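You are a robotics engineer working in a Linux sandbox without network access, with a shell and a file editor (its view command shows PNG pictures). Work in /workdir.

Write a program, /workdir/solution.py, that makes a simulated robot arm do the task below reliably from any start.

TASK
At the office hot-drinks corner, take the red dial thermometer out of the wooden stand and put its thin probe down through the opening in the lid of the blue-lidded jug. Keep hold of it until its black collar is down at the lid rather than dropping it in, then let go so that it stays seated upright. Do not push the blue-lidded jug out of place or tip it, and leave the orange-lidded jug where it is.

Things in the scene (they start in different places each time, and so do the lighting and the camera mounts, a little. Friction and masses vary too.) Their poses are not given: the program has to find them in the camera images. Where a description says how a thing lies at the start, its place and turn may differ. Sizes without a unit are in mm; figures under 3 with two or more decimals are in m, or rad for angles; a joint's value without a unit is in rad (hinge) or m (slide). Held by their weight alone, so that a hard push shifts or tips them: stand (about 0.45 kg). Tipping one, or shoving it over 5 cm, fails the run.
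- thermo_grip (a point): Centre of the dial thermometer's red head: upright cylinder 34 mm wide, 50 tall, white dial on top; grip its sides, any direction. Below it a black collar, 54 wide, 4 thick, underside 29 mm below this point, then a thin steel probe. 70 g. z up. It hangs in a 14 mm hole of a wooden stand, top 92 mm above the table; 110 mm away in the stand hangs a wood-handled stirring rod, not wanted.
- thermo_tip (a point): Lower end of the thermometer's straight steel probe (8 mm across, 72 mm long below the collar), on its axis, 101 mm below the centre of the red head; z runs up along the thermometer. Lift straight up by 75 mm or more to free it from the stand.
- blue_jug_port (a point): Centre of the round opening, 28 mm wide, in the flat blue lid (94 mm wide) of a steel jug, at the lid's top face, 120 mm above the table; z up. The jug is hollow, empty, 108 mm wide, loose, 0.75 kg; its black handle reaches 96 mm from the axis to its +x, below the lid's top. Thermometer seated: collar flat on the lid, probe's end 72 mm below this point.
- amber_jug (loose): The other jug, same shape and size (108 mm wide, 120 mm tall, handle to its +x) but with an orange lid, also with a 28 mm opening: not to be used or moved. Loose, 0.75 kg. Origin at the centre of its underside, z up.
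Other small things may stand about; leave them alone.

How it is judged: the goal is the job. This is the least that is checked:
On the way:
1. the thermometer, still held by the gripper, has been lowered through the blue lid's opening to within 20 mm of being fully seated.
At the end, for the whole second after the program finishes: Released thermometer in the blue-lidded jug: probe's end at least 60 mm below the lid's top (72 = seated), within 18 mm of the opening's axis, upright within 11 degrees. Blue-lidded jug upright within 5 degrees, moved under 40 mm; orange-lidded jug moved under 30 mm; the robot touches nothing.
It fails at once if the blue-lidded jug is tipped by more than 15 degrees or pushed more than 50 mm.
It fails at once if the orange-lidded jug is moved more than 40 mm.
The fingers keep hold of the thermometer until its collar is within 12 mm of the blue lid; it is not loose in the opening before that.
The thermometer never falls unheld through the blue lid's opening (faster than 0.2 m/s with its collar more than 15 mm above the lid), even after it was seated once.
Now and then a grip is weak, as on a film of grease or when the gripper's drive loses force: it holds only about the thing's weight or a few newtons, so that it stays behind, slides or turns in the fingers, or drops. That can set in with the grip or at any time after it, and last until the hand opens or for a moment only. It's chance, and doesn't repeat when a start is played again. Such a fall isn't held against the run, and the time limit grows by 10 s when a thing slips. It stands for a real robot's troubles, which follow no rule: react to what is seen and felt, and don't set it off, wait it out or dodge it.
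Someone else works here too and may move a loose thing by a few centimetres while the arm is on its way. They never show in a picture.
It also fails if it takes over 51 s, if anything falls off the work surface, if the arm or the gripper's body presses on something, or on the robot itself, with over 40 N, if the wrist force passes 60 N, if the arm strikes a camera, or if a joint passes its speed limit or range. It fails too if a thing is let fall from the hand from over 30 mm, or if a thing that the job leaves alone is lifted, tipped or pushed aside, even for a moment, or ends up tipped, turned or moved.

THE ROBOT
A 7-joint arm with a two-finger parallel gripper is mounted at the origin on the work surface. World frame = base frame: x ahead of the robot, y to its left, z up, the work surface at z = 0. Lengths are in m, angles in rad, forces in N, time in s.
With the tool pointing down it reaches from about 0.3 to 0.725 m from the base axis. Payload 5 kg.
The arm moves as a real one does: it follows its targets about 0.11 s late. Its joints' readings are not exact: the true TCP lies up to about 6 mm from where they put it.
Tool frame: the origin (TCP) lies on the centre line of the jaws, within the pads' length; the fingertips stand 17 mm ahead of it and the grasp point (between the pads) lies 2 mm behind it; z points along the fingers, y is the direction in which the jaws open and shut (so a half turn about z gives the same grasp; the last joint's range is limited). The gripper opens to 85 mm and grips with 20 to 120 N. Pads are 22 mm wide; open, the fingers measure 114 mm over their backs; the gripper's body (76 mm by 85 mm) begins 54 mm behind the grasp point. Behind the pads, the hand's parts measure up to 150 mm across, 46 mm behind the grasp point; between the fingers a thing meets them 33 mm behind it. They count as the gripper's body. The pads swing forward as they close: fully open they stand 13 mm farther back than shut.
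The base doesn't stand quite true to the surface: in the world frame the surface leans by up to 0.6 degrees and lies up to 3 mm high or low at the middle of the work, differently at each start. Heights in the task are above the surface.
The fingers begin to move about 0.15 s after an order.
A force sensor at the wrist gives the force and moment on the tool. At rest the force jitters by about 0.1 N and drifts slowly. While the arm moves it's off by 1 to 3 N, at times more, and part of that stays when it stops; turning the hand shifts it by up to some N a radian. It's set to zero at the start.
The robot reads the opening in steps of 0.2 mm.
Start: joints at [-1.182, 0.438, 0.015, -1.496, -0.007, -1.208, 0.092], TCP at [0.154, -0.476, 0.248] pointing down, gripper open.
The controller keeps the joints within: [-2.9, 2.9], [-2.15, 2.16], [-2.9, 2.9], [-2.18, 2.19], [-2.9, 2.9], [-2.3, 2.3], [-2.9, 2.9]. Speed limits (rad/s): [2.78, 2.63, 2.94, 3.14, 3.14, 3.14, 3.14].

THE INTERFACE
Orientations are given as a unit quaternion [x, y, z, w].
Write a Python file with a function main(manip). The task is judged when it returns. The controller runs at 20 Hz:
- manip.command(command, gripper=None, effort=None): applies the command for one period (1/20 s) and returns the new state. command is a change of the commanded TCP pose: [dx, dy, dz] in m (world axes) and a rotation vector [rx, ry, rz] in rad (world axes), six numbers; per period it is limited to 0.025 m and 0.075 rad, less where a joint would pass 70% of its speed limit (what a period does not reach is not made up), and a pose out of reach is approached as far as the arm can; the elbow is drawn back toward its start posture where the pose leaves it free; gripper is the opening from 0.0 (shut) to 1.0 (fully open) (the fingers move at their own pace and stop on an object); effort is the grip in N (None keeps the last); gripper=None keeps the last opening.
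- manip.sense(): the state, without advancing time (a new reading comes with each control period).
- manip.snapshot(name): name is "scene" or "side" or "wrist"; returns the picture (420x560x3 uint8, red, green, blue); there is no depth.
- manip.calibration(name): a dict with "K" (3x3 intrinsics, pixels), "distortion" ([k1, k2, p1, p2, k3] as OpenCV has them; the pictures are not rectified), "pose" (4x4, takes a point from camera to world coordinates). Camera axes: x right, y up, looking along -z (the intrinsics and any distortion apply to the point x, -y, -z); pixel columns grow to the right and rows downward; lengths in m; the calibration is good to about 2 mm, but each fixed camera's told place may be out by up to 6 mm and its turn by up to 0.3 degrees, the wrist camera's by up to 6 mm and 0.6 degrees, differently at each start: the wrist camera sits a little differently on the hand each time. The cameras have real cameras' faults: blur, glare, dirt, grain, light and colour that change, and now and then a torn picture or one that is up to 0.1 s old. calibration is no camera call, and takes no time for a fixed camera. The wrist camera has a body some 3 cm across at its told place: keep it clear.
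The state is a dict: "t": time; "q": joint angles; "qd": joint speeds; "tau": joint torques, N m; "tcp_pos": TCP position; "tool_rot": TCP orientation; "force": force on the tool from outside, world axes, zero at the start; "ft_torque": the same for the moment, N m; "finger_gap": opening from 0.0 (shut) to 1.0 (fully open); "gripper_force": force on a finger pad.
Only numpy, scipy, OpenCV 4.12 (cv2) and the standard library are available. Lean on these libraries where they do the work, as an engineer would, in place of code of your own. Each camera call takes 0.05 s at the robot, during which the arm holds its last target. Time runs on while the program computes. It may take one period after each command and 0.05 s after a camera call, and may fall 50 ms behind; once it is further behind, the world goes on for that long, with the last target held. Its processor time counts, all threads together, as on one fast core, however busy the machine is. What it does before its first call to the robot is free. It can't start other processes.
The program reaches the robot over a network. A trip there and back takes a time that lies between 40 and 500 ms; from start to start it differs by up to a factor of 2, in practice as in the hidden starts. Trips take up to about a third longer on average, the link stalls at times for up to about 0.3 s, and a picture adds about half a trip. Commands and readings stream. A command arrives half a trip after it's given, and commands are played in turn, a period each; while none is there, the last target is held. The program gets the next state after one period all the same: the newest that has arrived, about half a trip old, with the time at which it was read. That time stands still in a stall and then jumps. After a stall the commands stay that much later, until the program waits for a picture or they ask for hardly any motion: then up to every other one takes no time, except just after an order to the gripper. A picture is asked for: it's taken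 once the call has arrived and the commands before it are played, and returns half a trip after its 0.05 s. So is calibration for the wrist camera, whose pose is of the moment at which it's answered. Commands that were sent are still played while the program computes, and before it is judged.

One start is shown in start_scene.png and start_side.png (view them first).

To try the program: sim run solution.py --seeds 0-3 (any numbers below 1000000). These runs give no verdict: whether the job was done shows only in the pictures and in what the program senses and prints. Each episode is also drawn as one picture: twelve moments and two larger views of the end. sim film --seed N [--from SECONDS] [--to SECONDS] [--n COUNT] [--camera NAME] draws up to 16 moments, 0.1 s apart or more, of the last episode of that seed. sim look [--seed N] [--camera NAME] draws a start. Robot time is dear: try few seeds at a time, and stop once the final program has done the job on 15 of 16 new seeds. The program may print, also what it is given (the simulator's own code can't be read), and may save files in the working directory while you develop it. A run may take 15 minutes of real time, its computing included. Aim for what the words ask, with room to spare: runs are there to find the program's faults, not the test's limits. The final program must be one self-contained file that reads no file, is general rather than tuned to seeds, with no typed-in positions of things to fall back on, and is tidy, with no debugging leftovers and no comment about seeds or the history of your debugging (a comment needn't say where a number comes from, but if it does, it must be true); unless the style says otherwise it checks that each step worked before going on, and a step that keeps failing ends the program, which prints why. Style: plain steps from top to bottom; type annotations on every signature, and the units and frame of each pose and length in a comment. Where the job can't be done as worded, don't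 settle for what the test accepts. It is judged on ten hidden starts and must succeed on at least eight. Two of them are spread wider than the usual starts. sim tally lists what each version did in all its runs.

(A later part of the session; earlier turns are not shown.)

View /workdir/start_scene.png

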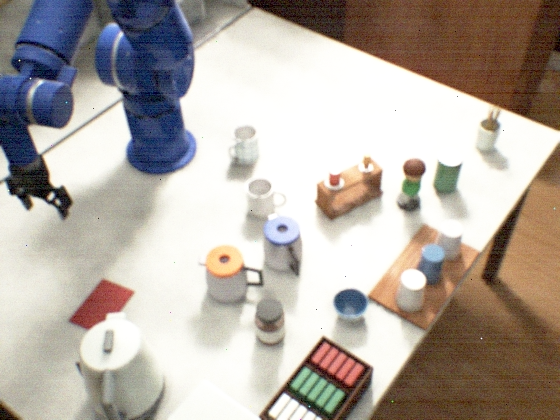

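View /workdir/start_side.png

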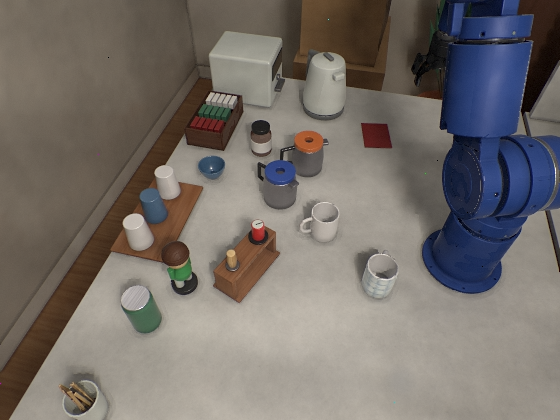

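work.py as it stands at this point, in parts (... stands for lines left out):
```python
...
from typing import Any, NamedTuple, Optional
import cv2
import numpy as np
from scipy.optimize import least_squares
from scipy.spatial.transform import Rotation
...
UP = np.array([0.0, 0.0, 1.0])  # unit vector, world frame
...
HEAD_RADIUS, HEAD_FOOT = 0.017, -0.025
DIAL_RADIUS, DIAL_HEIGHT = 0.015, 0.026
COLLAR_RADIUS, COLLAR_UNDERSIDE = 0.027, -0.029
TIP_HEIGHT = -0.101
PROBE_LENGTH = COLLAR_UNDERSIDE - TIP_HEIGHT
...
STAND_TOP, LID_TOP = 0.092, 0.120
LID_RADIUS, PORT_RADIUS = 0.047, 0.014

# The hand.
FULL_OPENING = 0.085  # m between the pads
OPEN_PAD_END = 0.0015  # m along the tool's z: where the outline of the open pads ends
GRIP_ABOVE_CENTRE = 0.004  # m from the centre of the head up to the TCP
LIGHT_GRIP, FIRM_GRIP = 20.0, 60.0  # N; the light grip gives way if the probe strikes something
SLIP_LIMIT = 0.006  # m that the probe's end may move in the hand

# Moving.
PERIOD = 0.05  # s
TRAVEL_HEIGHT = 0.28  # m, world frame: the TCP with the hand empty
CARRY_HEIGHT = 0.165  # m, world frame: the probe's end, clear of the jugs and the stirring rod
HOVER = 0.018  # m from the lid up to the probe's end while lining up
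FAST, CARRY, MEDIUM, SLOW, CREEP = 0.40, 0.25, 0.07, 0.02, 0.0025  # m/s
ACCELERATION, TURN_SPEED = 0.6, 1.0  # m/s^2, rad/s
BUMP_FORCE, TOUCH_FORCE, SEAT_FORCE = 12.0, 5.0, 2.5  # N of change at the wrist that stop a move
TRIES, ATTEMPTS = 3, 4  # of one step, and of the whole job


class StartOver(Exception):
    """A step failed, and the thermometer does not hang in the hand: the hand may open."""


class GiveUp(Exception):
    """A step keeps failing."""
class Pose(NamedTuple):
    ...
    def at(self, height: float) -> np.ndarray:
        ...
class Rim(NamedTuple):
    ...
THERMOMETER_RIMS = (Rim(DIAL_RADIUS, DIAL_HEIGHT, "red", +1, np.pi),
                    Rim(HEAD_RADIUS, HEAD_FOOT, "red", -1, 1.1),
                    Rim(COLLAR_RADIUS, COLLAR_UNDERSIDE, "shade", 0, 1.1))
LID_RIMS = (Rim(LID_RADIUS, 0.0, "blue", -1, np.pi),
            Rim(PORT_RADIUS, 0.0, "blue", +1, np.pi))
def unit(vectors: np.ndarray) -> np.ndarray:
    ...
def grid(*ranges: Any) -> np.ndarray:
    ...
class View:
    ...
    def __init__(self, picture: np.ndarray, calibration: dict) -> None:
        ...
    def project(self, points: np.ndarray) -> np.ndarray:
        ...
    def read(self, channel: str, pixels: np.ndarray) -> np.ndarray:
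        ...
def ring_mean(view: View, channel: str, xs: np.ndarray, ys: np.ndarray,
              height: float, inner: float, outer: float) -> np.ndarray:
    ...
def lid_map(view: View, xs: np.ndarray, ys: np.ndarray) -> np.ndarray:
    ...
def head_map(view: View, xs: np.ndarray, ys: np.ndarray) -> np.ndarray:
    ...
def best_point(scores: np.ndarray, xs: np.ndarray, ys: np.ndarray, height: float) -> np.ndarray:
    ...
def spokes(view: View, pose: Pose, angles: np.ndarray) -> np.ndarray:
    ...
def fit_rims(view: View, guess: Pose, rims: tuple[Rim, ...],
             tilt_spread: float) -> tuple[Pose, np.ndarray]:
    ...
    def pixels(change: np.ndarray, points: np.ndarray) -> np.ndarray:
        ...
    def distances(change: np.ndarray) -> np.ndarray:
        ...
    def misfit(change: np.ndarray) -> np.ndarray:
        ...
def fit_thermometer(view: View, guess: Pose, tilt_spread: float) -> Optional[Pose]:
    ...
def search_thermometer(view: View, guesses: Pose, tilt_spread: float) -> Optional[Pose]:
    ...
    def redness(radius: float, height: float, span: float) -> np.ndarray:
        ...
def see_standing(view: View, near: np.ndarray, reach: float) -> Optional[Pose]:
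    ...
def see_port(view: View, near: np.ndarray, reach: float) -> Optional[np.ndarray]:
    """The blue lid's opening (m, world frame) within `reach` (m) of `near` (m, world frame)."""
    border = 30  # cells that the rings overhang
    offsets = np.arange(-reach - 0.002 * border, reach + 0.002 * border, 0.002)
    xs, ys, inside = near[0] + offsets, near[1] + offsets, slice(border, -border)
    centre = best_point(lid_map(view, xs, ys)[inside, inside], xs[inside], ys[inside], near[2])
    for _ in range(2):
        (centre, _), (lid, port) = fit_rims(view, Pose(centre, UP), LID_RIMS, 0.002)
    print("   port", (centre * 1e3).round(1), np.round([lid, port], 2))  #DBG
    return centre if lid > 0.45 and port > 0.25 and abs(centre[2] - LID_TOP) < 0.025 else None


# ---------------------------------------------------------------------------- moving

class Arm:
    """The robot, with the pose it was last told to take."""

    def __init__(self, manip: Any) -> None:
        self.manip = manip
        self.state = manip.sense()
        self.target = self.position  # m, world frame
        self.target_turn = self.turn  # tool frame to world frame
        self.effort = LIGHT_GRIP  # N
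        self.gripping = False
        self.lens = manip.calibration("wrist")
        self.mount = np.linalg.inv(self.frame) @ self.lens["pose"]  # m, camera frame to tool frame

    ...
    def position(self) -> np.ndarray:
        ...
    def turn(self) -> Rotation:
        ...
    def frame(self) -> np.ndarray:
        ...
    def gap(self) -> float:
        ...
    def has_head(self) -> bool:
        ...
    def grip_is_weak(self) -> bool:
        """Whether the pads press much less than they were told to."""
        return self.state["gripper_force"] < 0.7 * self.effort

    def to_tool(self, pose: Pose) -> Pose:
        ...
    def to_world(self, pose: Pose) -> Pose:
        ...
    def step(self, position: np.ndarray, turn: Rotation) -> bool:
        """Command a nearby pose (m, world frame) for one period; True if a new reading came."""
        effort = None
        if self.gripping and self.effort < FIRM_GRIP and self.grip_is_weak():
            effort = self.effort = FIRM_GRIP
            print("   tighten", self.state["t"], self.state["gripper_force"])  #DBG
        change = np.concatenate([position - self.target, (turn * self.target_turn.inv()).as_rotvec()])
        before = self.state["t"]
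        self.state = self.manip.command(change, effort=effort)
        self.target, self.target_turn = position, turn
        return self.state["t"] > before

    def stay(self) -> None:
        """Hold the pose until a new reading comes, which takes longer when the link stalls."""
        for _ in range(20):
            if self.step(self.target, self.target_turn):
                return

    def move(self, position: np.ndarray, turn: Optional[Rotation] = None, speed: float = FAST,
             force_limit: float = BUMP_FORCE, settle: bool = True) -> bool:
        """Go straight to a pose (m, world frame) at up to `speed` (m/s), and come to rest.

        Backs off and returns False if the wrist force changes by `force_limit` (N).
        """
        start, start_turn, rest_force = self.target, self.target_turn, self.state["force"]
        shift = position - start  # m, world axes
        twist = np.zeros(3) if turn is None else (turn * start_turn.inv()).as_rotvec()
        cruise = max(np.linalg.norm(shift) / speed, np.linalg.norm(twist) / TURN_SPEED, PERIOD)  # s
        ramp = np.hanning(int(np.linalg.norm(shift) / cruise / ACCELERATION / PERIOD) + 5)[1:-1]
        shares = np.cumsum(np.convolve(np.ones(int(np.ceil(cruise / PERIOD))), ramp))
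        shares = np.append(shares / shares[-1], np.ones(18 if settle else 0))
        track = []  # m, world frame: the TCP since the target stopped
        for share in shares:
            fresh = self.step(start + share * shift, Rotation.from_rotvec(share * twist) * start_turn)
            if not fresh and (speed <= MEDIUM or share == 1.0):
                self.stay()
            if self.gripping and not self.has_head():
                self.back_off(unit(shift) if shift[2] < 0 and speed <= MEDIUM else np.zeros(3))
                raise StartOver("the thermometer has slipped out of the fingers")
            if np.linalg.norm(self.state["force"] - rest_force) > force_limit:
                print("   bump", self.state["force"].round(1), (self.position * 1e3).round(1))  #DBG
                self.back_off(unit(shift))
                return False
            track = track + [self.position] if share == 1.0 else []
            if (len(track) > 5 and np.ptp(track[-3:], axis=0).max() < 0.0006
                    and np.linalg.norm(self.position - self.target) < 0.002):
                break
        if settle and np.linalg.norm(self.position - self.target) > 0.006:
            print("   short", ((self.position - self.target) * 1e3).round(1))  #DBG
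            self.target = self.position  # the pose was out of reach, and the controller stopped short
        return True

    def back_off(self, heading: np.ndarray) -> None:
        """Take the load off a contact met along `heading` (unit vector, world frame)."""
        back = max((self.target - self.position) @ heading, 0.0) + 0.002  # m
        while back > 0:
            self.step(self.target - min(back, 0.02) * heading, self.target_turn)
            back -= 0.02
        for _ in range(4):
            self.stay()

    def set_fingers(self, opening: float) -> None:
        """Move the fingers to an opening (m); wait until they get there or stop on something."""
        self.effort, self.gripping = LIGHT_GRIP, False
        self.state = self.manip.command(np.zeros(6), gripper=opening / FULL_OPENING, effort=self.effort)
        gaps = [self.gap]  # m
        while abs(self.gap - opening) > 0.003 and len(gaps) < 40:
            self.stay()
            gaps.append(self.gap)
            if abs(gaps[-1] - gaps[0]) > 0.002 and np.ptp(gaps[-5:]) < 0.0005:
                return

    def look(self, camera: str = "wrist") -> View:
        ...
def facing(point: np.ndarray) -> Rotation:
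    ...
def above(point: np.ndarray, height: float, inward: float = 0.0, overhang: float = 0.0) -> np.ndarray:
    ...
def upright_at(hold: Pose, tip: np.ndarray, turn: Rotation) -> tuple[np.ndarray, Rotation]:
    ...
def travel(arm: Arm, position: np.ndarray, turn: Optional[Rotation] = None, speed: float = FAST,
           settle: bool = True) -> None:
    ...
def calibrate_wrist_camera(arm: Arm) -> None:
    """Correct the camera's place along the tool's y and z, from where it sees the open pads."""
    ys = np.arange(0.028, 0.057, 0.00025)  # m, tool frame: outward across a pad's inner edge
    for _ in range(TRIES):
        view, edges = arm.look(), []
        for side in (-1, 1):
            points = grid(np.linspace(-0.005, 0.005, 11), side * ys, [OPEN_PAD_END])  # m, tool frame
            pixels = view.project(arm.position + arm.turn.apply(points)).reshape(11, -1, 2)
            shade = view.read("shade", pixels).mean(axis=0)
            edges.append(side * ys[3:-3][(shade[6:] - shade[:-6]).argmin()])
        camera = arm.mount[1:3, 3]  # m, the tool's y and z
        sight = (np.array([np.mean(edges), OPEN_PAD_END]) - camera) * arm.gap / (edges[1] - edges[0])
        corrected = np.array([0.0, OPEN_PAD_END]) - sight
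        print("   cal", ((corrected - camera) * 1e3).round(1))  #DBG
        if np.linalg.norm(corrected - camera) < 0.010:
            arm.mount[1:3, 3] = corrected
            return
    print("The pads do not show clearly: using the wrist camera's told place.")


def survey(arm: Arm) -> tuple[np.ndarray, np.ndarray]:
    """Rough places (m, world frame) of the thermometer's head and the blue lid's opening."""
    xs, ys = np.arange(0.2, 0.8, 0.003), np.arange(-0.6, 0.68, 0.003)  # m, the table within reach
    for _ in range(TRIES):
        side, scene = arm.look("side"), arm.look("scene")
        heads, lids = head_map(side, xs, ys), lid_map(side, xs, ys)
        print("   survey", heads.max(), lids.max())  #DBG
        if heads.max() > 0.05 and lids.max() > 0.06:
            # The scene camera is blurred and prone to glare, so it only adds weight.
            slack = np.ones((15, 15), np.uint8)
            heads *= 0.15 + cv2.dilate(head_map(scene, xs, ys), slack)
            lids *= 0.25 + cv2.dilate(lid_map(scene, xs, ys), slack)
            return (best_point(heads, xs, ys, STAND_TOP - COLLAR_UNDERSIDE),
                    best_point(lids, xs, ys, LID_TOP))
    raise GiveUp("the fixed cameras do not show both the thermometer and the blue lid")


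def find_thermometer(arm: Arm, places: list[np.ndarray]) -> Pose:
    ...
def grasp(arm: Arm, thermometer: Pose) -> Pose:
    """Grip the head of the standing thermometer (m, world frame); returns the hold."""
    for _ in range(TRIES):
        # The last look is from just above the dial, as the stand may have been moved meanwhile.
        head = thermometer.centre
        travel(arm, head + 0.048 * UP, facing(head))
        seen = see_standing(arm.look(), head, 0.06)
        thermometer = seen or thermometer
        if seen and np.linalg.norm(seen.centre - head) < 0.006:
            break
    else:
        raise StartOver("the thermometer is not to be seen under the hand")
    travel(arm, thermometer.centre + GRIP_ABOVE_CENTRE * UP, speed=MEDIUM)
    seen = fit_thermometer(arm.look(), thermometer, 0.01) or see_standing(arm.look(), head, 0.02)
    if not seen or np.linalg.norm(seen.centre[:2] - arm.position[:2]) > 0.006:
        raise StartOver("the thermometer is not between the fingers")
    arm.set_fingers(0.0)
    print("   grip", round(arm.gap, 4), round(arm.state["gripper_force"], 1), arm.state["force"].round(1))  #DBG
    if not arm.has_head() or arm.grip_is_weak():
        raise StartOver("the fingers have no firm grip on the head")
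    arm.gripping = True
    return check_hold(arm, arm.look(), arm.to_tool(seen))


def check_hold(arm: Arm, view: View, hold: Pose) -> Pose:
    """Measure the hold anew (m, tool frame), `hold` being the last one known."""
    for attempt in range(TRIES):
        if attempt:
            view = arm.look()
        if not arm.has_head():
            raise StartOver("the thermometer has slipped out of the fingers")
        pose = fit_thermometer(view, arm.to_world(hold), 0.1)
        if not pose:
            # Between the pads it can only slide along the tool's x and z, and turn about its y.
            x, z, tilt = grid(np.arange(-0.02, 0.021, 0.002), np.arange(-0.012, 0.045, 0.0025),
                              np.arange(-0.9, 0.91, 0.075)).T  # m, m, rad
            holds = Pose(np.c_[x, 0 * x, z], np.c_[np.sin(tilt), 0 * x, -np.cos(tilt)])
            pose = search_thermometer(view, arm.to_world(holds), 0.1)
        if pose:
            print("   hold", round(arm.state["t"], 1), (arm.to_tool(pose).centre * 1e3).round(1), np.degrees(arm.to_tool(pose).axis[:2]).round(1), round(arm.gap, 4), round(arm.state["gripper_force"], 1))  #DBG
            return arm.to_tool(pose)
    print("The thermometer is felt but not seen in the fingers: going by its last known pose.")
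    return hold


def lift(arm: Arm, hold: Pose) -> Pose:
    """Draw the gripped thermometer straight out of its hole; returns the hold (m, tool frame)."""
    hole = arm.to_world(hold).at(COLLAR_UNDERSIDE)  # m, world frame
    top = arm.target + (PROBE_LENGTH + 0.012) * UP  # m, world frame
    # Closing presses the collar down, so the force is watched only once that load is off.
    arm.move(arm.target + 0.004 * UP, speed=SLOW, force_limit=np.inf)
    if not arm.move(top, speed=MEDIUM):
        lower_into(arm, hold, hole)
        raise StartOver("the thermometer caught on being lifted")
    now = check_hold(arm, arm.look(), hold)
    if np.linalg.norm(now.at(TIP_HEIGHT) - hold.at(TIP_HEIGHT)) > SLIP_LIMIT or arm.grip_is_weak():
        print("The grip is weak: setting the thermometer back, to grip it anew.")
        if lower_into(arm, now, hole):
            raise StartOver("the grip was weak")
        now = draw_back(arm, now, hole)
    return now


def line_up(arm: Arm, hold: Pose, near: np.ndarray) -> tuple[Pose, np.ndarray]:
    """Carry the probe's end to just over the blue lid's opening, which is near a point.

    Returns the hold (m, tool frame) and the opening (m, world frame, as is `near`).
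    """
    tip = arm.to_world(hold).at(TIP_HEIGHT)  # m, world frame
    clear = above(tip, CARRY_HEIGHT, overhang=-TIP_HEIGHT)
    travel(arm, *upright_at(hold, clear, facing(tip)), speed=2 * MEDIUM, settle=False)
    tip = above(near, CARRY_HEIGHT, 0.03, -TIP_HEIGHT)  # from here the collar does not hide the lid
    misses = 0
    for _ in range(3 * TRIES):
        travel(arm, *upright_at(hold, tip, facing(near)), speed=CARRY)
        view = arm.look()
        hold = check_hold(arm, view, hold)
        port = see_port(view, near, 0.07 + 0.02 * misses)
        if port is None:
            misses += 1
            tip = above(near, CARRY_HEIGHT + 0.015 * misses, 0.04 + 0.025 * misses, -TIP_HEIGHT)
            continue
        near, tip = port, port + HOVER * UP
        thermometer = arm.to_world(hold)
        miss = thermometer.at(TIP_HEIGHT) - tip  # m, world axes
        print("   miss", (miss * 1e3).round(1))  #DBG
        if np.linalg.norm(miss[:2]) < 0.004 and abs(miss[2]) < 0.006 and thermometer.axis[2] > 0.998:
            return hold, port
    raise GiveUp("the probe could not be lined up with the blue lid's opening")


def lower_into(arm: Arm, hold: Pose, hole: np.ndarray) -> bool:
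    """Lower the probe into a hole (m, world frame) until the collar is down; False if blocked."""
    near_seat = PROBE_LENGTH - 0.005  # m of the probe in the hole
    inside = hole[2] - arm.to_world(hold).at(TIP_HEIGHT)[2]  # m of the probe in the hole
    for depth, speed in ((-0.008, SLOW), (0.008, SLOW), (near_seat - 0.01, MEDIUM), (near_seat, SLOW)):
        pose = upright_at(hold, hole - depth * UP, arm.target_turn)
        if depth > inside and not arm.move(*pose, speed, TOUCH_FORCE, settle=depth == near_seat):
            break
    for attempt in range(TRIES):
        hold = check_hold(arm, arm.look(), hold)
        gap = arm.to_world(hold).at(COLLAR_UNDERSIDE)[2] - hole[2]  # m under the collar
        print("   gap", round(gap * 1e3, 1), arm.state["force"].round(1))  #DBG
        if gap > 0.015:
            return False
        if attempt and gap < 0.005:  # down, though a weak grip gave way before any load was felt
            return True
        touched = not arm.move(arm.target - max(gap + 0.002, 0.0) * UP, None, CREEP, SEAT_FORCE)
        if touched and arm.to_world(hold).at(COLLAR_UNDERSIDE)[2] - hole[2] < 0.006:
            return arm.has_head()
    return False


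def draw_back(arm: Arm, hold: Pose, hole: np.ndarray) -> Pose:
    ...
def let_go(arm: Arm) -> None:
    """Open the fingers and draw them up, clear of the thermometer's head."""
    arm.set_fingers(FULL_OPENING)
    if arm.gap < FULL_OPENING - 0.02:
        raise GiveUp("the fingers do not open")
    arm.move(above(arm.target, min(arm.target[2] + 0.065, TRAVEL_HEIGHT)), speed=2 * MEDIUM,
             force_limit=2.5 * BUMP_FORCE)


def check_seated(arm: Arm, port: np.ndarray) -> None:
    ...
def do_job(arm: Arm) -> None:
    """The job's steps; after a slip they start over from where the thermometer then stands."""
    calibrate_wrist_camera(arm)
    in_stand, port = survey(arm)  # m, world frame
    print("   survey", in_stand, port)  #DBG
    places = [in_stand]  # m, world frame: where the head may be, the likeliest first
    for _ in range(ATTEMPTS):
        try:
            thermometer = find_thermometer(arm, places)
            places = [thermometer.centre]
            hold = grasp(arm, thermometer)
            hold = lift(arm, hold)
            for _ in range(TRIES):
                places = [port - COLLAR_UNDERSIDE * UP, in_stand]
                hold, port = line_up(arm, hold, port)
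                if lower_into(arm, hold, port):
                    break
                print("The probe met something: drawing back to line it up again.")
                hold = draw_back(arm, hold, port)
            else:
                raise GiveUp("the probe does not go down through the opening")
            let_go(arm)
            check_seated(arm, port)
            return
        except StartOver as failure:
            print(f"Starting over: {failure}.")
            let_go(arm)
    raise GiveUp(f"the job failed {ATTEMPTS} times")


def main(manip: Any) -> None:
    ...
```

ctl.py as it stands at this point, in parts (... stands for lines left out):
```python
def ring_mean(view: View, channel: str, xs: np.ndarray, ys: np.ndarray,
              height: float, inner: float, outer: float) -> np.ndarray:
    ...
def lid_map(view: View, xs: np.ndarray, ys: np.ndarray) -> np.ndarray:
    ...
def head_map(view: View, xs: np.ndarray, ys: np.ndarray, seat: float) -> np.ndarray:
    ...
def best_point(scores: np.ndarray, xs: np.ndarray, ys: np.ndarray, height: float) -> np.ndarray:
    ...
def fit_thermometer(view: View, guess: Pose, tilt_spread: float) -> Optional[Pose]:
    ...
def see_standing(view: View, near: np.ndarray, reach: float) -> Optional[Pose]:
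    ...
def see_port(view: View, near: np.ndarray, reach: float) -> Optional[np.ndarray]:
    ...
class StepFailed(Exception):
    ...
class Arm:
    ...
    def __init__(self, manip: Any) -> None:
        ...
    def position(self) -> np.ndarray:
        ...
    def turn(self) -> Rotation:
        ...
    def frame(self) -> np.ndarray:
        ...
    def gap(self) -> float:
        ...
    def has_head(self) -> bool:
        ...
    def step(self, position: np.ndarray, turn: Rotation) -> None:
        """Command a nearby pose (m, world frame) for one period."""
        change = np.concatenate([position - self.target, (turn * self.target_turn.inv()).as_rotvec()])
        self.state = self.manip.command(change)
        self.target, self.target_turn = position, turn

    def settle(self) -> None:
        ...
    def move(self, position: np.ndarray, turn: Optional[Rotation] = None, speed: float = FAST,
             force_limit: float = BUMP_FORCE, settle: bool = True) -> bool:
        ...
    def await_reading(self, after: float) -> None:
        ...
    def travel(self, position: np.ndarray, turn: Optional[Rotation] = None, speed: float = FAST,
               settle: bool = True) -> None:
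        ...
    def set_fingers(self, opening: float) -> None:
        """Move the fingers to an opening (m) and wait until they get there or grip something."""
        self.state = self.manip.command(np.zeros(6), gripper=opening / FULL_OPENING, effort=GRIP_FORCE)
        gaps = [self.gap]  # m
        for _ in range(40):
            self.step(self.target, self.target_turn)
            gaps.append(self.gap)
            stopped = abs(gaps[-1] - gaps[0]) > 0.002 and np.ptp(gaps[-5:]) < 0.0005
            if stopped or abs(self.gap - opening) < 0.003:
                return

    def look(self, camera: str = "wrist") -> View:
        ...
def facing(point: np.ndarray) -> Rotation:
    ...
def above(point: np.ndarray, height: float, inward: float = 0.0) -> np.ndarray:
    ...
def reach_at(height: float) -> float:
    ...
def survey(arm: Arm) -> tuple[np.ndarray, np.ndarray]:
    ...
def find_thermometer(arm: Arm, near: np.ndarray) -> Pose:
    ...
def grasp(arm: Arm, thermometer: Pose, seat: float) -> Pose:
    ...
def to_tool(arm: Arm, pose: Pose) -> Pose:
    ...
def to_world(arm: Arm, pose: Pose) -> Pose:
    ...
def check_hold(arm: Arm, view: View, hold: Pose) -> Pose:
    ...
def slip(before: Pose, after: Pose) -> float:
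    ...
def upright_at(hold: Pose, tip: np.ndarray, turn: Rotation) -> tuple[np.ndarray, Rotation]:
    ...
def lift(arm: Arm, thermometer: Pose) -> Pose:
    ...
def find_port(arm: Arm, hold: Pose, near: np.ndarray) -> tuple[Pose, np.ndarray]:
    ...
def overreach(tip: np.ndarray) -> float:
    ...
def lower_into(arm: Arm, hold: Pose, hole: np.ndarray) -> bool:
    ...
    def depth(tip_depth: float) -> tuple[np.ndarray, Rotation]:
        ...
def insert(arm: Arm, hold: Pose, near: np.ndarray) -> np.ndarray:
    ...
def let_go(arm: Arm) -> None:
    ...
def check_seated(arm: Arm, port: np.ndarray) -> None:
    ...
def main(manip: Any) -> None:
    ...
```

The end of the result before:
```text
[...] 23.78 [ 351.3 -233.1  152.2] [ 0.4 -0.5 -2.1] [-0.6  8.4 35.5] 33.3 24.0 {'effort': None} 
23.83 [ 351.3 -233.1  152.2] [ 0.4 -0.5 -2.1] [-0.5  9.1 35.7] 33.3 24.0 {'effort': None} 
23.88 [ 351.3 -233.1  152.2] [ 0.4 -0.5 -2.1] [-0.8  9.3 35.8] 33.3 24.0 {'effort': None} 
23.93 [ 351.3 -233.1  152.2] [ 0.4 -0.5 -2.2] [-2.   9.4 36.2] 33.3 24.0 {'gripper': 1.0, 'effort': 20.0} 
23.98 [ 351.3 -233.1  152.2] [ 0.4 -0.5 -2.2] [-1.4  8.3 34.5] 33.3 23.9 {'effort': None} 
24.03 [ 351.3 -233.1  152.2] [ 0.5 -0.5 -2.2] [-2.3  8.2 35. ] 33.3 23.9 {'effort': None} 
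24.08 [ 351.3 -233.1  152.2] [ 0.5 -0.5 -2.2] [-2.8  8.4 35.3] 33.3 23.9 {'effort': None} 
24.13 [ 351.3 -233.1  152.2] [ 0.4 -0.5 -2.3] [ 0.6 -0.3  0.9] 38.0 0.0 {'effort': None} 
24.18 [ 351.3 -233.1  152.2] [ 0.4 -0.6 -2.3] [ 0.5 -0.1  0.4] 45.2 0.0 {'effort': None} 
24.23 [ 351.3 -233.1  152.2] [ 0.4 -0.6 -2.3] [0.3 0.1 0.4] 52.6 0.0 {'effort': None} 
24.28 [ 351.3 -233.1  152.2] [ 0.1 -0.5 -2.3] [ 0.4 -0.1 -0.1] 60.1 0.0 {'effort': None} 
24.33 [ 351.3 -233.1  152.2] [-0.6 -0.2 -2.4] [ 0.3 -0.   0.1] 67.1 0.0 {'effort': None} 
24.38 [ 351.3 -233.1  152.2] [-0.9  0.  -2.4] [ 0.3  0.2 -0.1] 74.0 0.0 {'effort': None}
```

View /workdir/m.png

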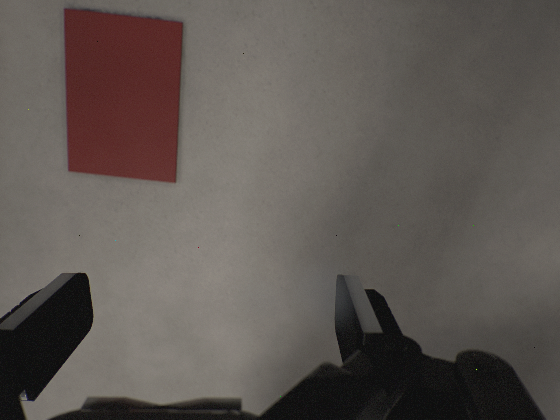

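```bash
cd /workdir; python3 - <<'E'
s=open('work.py').read()
def rep(a,b):
    global s
    assert s.count(a)==1,(s.count(a),a);s=s.replace(a,b)
def span(a,b,c):
    global s
    i=s.index(a);j=s.index(b,i);s=s[:i]+c+s[j:]
rep("LIGHT_GRIP, FIRM_GRIP = 20.0, 60.0  # N; the light grip gives way if the probe strikes something","GRIP_FORCE = 20.0  # N: light, so that the thermometer gives way if it strikes something")
rep("0.02, 0.0025  # m/s","0.02, 0.0018  # m/s")
rep("12.0, 5.0, 2.5","12.0, 5.0, 1.5")
rep("TRIES, ATTEMPTS = 3, 4  # of one step, and of the whole job\n","TRIES, ATTEMPTS = 3, 4  # of one step, and of the whole job\nSET_BACK_DEADLINE = 21.0  # s: later, setting back and gripping anew would overrun the time limit\n")
rep("        self.effort = LIGHT_GRIP  # N\n","")
rep("0.7 * self.effort","0.7 * GRIP_FORCE")
span("        effort = None\n","        change = np.conc","")
rep("self.manip.command(change, effort=effort)","self.manip.command(change)")
rep("self.effort, self.gripping = LIGHT_GRIP, False","self.gripping = False")
rep("effort=self.effort","effort=GRIP_FORCE")
span("    def move(self","    def back_off",'''    def move(self, position: np.ndarray, turn: Optional[Rotation] = None, speed: float = FAST,
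             force_limit: float = BUMP_FORCE, settle: bool = True) -> bool:
        """Go to a pose (m, world frame) at up to `speed` (m/s), and come to rest if `settle`.

        Backs off and returns False if the wrist force changes by `force_limit` (N).
        """
        heading = unit(position - self.target)  # world axes
        rest_force = self.state["force"]  # N, world axes
        way = smooth_way(self.target, self.target_turn, position, turn or self.target_turn, speed)
        track = []  # m, world frame: the TCP since the end of the way was commanded
        for i in range(len(way) + (SETTLE_PERIODS if settle else 0)):
            arriving = i >= len(way) - 1
            if not self.step(*way[min(i, len(way) - 1)]) and (speed <= MEDIUM or arriving):
                self.stay()
            if self.gripping and not self.has_head():
                if heading[2] < -0.9:  # the shut fingers must not come down on the dial
                    self.back_off(heading)
                raise StartOver("the thermometer has slipped out of the fingers")
            if np.linalg.norm(self.state["force"] - rest_force) > force_limit:
                print("   bump", self.state["force"].round(1), (self.position * 1e3).round(1))  #DBG
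                self.back_off(heading)
                return False
            if arriving:
                track.append(self.position)
            if (len(track) > 5 and np.ptp(track[-3:], axis=0).max() < 0.0006
                    and np.linalg.norm(self.position - self.target) < 0.002):
                break
        if settle and np.linalg.norm(self.position - self.target) > 0.006:
            print("   short", ((self.position - self.target) * 1e3).round(1))  #DBG
            self.target = self.position  # out of reach: the controller has stopped short
        return True

''')
rep("turn or self.target_turn, speed)","self.target_turn if turn is None else turn, speed)")
rep("        way = smooth_way(self.target, self.target_turn, position, self.target_turn if turn is None else turn, speed)","        turn = self.target_turn if turn is None else turn\n        way = smooth_way(self.target, self.target_turn, position, turn, speed)")
rep("PERIOD = 0.05  # s\n","PERIOD = 0.05  # s\nSETTLE_PERIODS = 18  # at most, for the arm to come to rest\n")
rep("class Arm:",'''def smooth_way(start: np.ndarray, start_turn: Rotation, end: np.ndarray, end_turn: Rotation,
               speed: float) -> list[tuple[np.ndarray, Rotation]]:
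    """Tool poses (m, world frame), one a period, at up to `speed` (m/s), curving round the base."""
    first, last = (np.array([np.hypot(x, y), np.arctan2(y, x), z]) for x, y, z in (start, end))
    length = np.linalg.norm((last - first) * [1, max(first[0], last[0]), 1])  # m
    twist = (end_turn * start_turn.inv()).as_rotvec()  # rad, world axes
    cruise = max(length / speed, np.linalg.norm(twist) / TURN_SPEED, PERIOD)  # s
    ramp = np.hanning(int(length / cruise / ACCELERATION / PERIOD) + 5)[1:-1]
    shares = np.cumsum(np.convolve(np.ones(int(np.ceil(cruise / PERIOD))), ramp))
    shares = shares[:, None] / shares[-1]
    radius, bearing, z = (first + shares * (last - first)).T  # m, rad, m
    return list(zip(np.c_[radius * np.cos(bearing), radius * np.sin(bearing), z],
                    Rotation.from_rotvec(shares * twist) * start_turn))


class Arm:''')
rep("0.40, 0.25, 0.07","0.45, 0.25, 0.07")
rep('''            edges.append(side * ys[3:-3][(shade[6:] - shade[:-6]).argmin()])
''','''            fall = shade[:-6] - shade[6:]
            first = np.argmax(fall > 0.25 * fall.max())  # a glossy pad has stronger edges further out
            edges.append(side * ys[3:-3][first + fall[first:first + 6].argmax()])
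''')
span("def survey","def grasp",'''def survey(arm: Arm) -> tuple[list[np.ndarray], np.ndarray]:
    """Rough places (m, world frame) of the head, the likeliest first, and of the lid's opening."""
    xs, ys = np.arange(0.2, 0.8, 0.003), np.arange(-0.6, 0.68, 0.003)  # m, the table within reach
    for _ in range(TRIES):
        side, scene = arm.look("side"), arm.look("scene")
        heads, lids = head_map(side, xs, ys), lid_map(side, xs, ys)
        print("   survey", heads.max(), lids.max())  #DBG
        if heads.max() > 0.05 and lids.max() > 0.06:
            break
    else:
        raise GiveUp("the side camera does not show both the thermometer and the blue lid")
    # The scene camera is blurred and prone to glare, so it only adds weight.
    slack = np.ones((15, 15), np.uint8)
    heads *= 0.15 + cv2.dilate(head_map(scene, xs, ys), slack)
    lids *= 0.25 + cv2.dilate(lid_map(scene, xs, ys), slack)
    places, least = [], 0.3 * heads.max()
    while heads.max() > least and len(places) < TRIES:
        places.append(best_point(heads, xs, ys, STAND_TOP - COLLAR_UNDERSIDE))
        heads[np.hypot(xs[:, None] - places[-1][0], ys - places[-1][1]) < 0.08] = 0
    return places, best_point(lids, xs, ys, LID_TOP)


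def find_thermometer(arm: Arm, places: list[np.ndarray]) -> Pose:
    """Find the thermometer standing with its head near one of the places (m, world frame)."""
    for near in places:
        if np.linalg.norm(near[:2] - arm.target[:2]) > 0.05:
            travel(arm, above(arm.target, TRAVEL_HEIGHT), settle=False)
            travel(arm, above(near, TRAVEL_HEIGHT), facing(near), settle=False)
        first_height = np.clip(arm.target[2], near[2] + LAST_LOOK, near[2] + 0.09)  # m, world frame
        for height, inward in ((first_height, 0.0), (near[2] + 0.12, 0.02)):
            travel(arm, above(near, height, inward), facing(near))
            pose = see_standing(arm.look(), near, 0.08)
            if pose:
                return pose
    raise GiveUp("the thermometer is not to be seen standing in its stand or in the jug")


''')
rep("head + 0.048 * UP","head + LAST_LOOK * UP")
rep("HOVER = 0.018","LAST_LOOK = 0.048  # m from the centre of the head up to the TCP: the fingers clear the dial\nHOVER = 0.018")
span("    arm.set_fingers(0.0)","def check_hold",'''    for _ in range(TRIES):
        arm.set_fingers(0.0)
        print("   grip", round(arm.gap, 4), round(arm.state["gripper_force"], 1), arm.state["force"].round(1))  #DBG
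        hold = check_hold(arm, arm.look(), arm.to_tool(seen))
        if not arm.grip_is_weak():
            arm.gripping = True
            return hold
        print("The grip is weak: opening and closing again.")
        arm.set_fingers(FULL_OPENING)
    raise StartOver("the fingers get no firm grip on the head")


''')
span("    # Closing presses","def line_up",'''    # Closing may press the collar down, so the force is watched only once that load is off.
    arm.move(arm.target + 0.004 * UP, speed=SLOW, force_limit=np.inf)
    if arm.grip_is_weak():
        lower_into(arm, hold, hole)
        raise StartOver("the grip has gone weak")
    if not arm.move(top, speed=MEDIUM):
        lower_into(arm, hold, hole)
        raise StartOver("the thermometer caught on being lifted")
    now = check_hold(arm, arm.look(), hold)
    if np.linalg.norm(now.at(TIP_HEIGHT) - hold.at(TIP_HEIGHT)) > SLIP_LIMIT or arm.grip_is_weak():
        if arm.state["t"] < SET_BACK_DEADLINE and lower_into(arm, now, hole):
            raise StartOver("the grip was weak, so the thermometer has been set back")
        print("The grip is weak, but the thermometer cannot be set back: carrying on.")
        now = draw_back(arm, now, hole)
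    return now


''')
span("        if port is None:\n            misses","    raise GiveUp(\"the probe could not",'''        near = near if port is None else port
        thermometer = arm.to_world(hold)
        miss = thermometer.at(TIP_HEIGHT) - near - HOVER * UP  # m, world axes
        print("   miss", (miss * 1e3).round(1))  #DBG
        over = np.linalg.norm(miss[:2]) < 0.004 and abs(miss[2]) < 0.006 and thermometer.axis[2] > 0.998
        # If glare hides the lid from right above it twice, the look just before has to do.
        if over and (port is not None or misses):
            return hold, near
        if port is None:
            misses += 1
            tip = above(near, CARRY_HEIGHT + 0.015 * misses, 0.04 + 0.025 * misses, -TIP_HEIGHT)
        else:
            tip = port + HOVER * UP
''')
rep("lid > 0.45 and port > 0.25","lid > 0.38 and port > 0.25")
rep("[2] - hole[2] < 0.006:\n            return arm.has_head()","[2] - hole[2] < 0.0045:\n            return True")
rep("arm.target[2] + 0.065","arm.target[2] + 0.05")
rep("    in_stand, port = survey(arm)  # m, world frame\n","    places, port = survey(arm)  # m, world frame\n")
rep('print("   survey", in_stand, port)','print("   survey", places[0], port, len(places))')
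rep("    places = [in_stand]  # m, world frame: where the head may be, the likeliest first\n","")
rep("places = [port - COLLAR_UNDERSIDE * UP, in_stand]","places = [port - COLLAR_UNDERSIDE * UP, thermometer.centre]")
open('work.py','w').write(s)
E
cat > t7.py <<'E'
from work import *
import work,pickle,glob
for f in sorted(glob.glob('d/run0[1-9]?.pk'))[3:]:
    log,pics=pickle.load(open(f,'rb'));_,c,s=log[0]
    class M:
        sense=lambda _:s
        calibration=lambda _,n:c
        snapshot=lambda _,n:pics[0][1]
    print(f,end='');calibrate_wrist_camera(Arm(M()))
log,pics=pickle.load(open('d/run016.pk','rb'));cv2.imwrite('m.png',np.hstack([p[1][...,::-1] for p in pics[8:10]]))
E
python3 t7.py; grep -E "cal |d/run" o.txt | tr '\n' ' '
```

View /workdir/m.png

```text
d/run013.pk   cal [-2.1 -3.8]
d/run014.pk   cal [5.  2.3]
d/run015.pk   cal [0.6 2.3]
d/run016.pk   cal [-1.2  1.9]
d/run017.pk   cal [ 2.5 -1.4]
d/run018.pk   cal [-0.6  0.8]
d/run019.pk   cal [-2.1 -3.8]
d/run020.pk   cal [-0.6 -0.3]
d/run021.pk   cal [-1.1 -3.8]
d/run022.pk   cal [-1.1 -3.8]
d/run023.pk   cal [0.4 1.2]
d/run024.pk   cal [-4.7 -0.7]
d/run025.pk   cal [-0.5 -3.4]
d/run026.pk   cal [-0.7 -1.4]
d/run027.pk   cal [-2.7 -3.8]
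d/run028.pk   cal [-1.6 -5. ]
d/run029.pk   cal [ 1.9 -0.7]
d/run030.pk   cal [ 1. -5.]
d/run031.pk   cal [-1.5  0.5]
d/run032.pk   cal [ 3.6 -5.4]
d/run033.pk   cal [-3. -1.]
d/run034.pk   cal [-0.3  3. ]
       cal [-0.5 -3.4]     d/run025.pk        cal [-4.7 -0.7]     d/run024.pk        cal [-8.  17.2]        cal [-8.  17.2]        cal [-7.7 16.6]     d/run023.pk        cal [-0.7 -1.4]     d/run026.pk        cal [ 1.9 -0.7]     d/run029.pk        cal [-1.6 -5. ]     d/run028.pk        cal [-2.7 -3.8]     d/run027.pk        cal [ 1.  -5.4]     d/run030.pk        cal [-1.5  0.5]     d/run031.pk        cal [-3. -1.]     d/run033.pk        cal [ 3.6 -5.4]     d/run032.pk        cal [-0.3  3. ]     d/run034.pk
```

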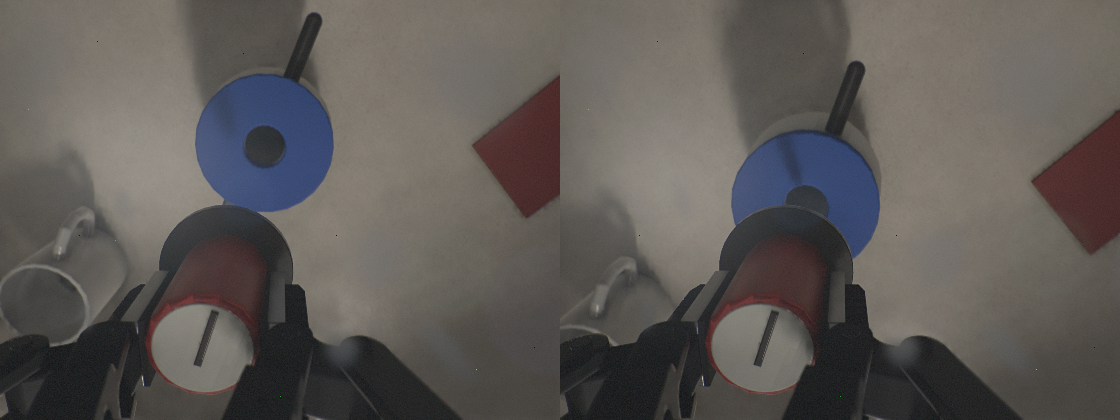

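```bash
cd /workdir; python3 - <<'E'
s=open('work.py').read()
a='''        lower_into(arm, hold, hole)
        raise StartOver("the grip has gone weak")'''
assert a in s
s=s.replace(a,'''        arm.move(arm.target - 0.003 * UP, speed=SLOW, force_limit=TOUCH_FORCE)
        raise StartOver("the grip has gone weak")''')
open('work.py','w').write(s)
E
cat > inj_d.txt <<'E'

_sv=survey
def survey(arm):
    p,q=_sv(arm);r=np.random.default_rng(int(q[1]*1e4)%1000).uniform(0,6.28,2);d=.05*np.c_[np.cos(r),np.sin(r),0*r];print('OFFSET',d.round(3).tolist())
    return [p[0]+d[0]],q+d[1]
_w=Arm.grip_is_weak;_g=[0]
def w(self):
    if self.target[2]>.19 and not _g[0]: _g[0]=1;return True
    return _w(self)
Arm.grip_is_weak=w
E
cat work.py inj_d.txt wrap.txt > a.py; (cat work.py; sed 's/COND/p[2]>.25 and p[1]<0/' inj_b.txt; cat wrap.txt) > b.py
F='thermo \[|drawn|miss|printed|hold'; sim run a.py --seeds 8,42,43 | grep -vE "$F";  sim run b.py --seeds 17 | grep -vE "miss|hold"
```

```text
seed 8: ran (45.48 s, 0.2 s of it while the program computed)
  peaks (forces smoothed over 0.04 s; joint_speed as a share of its limit): {'wrist_N': 14.9, 'joint_speed': 0.24}
       cal [ 1.6 -1. ]
       survey 0.24467175 0.26283863
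    OFFSET [[-0.05, 0.0, 0.0], [0.049, -0.01, 0.0]]
       survey [0.47700066 0.48325636 0.121     ] [ 0.62093532 -0.01626326  0.12      ] 1
       grip 0.0333 20.5 [1.5 0.7 2.6]
       gap 5.1 [ 1.3  0.7 -0.4]
       bump [ 2.6  3.7 12.1] [529.7 481.9 120.3]
    Starting over: the grip was weak, so the thermometer has been set back.
       grip 0.0333 21.5 [1.4 0.8 7.8]
       port [575.    2.9 113.2] [0.56 0.25]
       port [575.3   0.6 113.6] [0.75 1.  ]
       port [575.3   1.3 114. ] [0.67 0.52]
       gap 5.3 [ 0.9  0.  -0.4]
       bump [3.7 0.9 9.8] [ 5.753e+02 -3.000e-01  1.485e+02]
       seated [ 0.8 -1.3  1.8]
    The thermometer is seated in the blue-lidded jug.
    d/run036.pk
seed 42: ran (44.97 s, 0.07 s of it while the program computed)
  peaks (forces smoothed over 0.04 s; joint_speed as a share of its limit): {'wrist_N': 14.46, 'joint_speed': 0.23}
       cal [ 1.8 -1. ]
       survey 0.2510671 0.29437643
    OFFSET [[-0.05, 0.0, 0.0], [0.049, -0.01, 0.0]]
       survey [0.57000066 0.36325636 0.121     ] [ 0.63593532 -0.01626326  0.12      ] 1
       grip 0.0333 20.2 [-0.3 -0.   4.1]
       gap 5.1 [-0.2 -0.1 -0.9]
       bump [ 0.6 -0.5  6.8] [614.8 358.1 124.8]
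    Starting over: the grip was weak, so the thermometer has been set back.
       grip 0.0333 21.5 [-0.2  0.2  8.8]
       port [585.5  -3.4 115.2] [0.5  0.15]
       port [586.   -1.7 116.3] [0.75 0.77]
       port [585.7  -3.2 116.6] [0.65 0.56]
       gap 5.5 [ 0.1  0.1 -0.7]
       bump [-0.4  0.1  1.9] [585.3  -4.3 150.6]
       seated [ 0.8 -0.4  1.1]
    The thermometer is seated in the blue-lidded jug.
    d/run037.pk
seed 43: ran (41.76 s, 0.14 s of it while the program computed)
  peaks (forces smoothed over 0.04 s; joint_speed as a share of its limit): {'wrist_N': 24.92, 'joint_speed': 0.26}
       cal [-0.3 -0.3]
       survey 0.55501205 0.22004011
    OFFSET [[-0.023, 0.044, 0.0], [0.037, -0.034, 0.0]]
       survey [0.42588453 0.23333593 0.121     ] [ 0.66258686 -0.09707935  0.12      ] 1
       grip 0.0333 21.5 [-2.  -0.2  8.7]
       gap 5.1 [-0.5 -0.2 -0.5]
       bump [-2.2  1.4 13.7] [454.6 189.  123.1]
    Starting over: the grip was weak, so the thermometer has been set back.
       grip 0.0333 21.9 [-0.6  0.4 10.2]
       port [635.  -59.  116.1] [0.67 0.6 ]
       port [635.5 -58.8 116.5] [0.65 0.54]
       gap 5.2 [-0.3 -0.1 -0.6]
       bump [-0.1  0.4  1.2] [635.5 -59.8 151.3]
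       seated [-0.3 -0.6  1.6]
    The thermometer is seated in the blue-lidded jug.
    d/run035.pk
3 run
seed 17: ran (27.74 s, 0.31 s of it while the program computed)
  peaks (forces smoothed over 0.04 s; joint_speed as a share of its limit): {'wrist_N': 6.11, 'joint_speed': 0.26}
  printed:
       cal [0.6 2.3]
       survey 0.45660257 0.2414897
       survey [0.449 0.237 0.121] [ 0.398 -0.15   0.12 ] 1
       thermo [451.1 238.3 118.7] [-0.6 -0.1] [1.   0.88 0.9 ]
       thermo [449.8 238.6 118.6] [-0.5 -0.2] [1.   0.79 0.92]
       thermo [450.  238.8 120.2] [-0.4 -0.2] [0.94 0.9  0.52]
       grip 0.0333 20.2 [-0.5 -0.5  0.1]
       thermo [450.5 239.6 120.4] [-0.3 -0.1] [0.65 0.94 0.42]
       thermo [450.2 239.2 205.2] [-0.2 -0.1] [0.65 0.9  0.88]
    INJECT 14.3083
    Starting over: the thermometer has slipped out of the fingers.
       thermo [ 336.7 -207.4  153.6] [-0.4 -0. ] [0.08 0.   0.02]
       thermo [ 335.8 -203.2  167.6] [-0. -0.] [0.12 0.   0.  ]
       thermo [452.9 166.9 138.8] [ 1.5 -0.2] [0.4  0.15 0.06]
       thermo [481.8 233.7 119.7] [0.2 1.8] [0.02 0.33 0.42]
    Giving up: the thermometer is not to be seen standing in its stand or in the jug.
    d/run038.pk
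seed 17 drawn, picture: /workdir/pics/film_52_17.png
1 run
```

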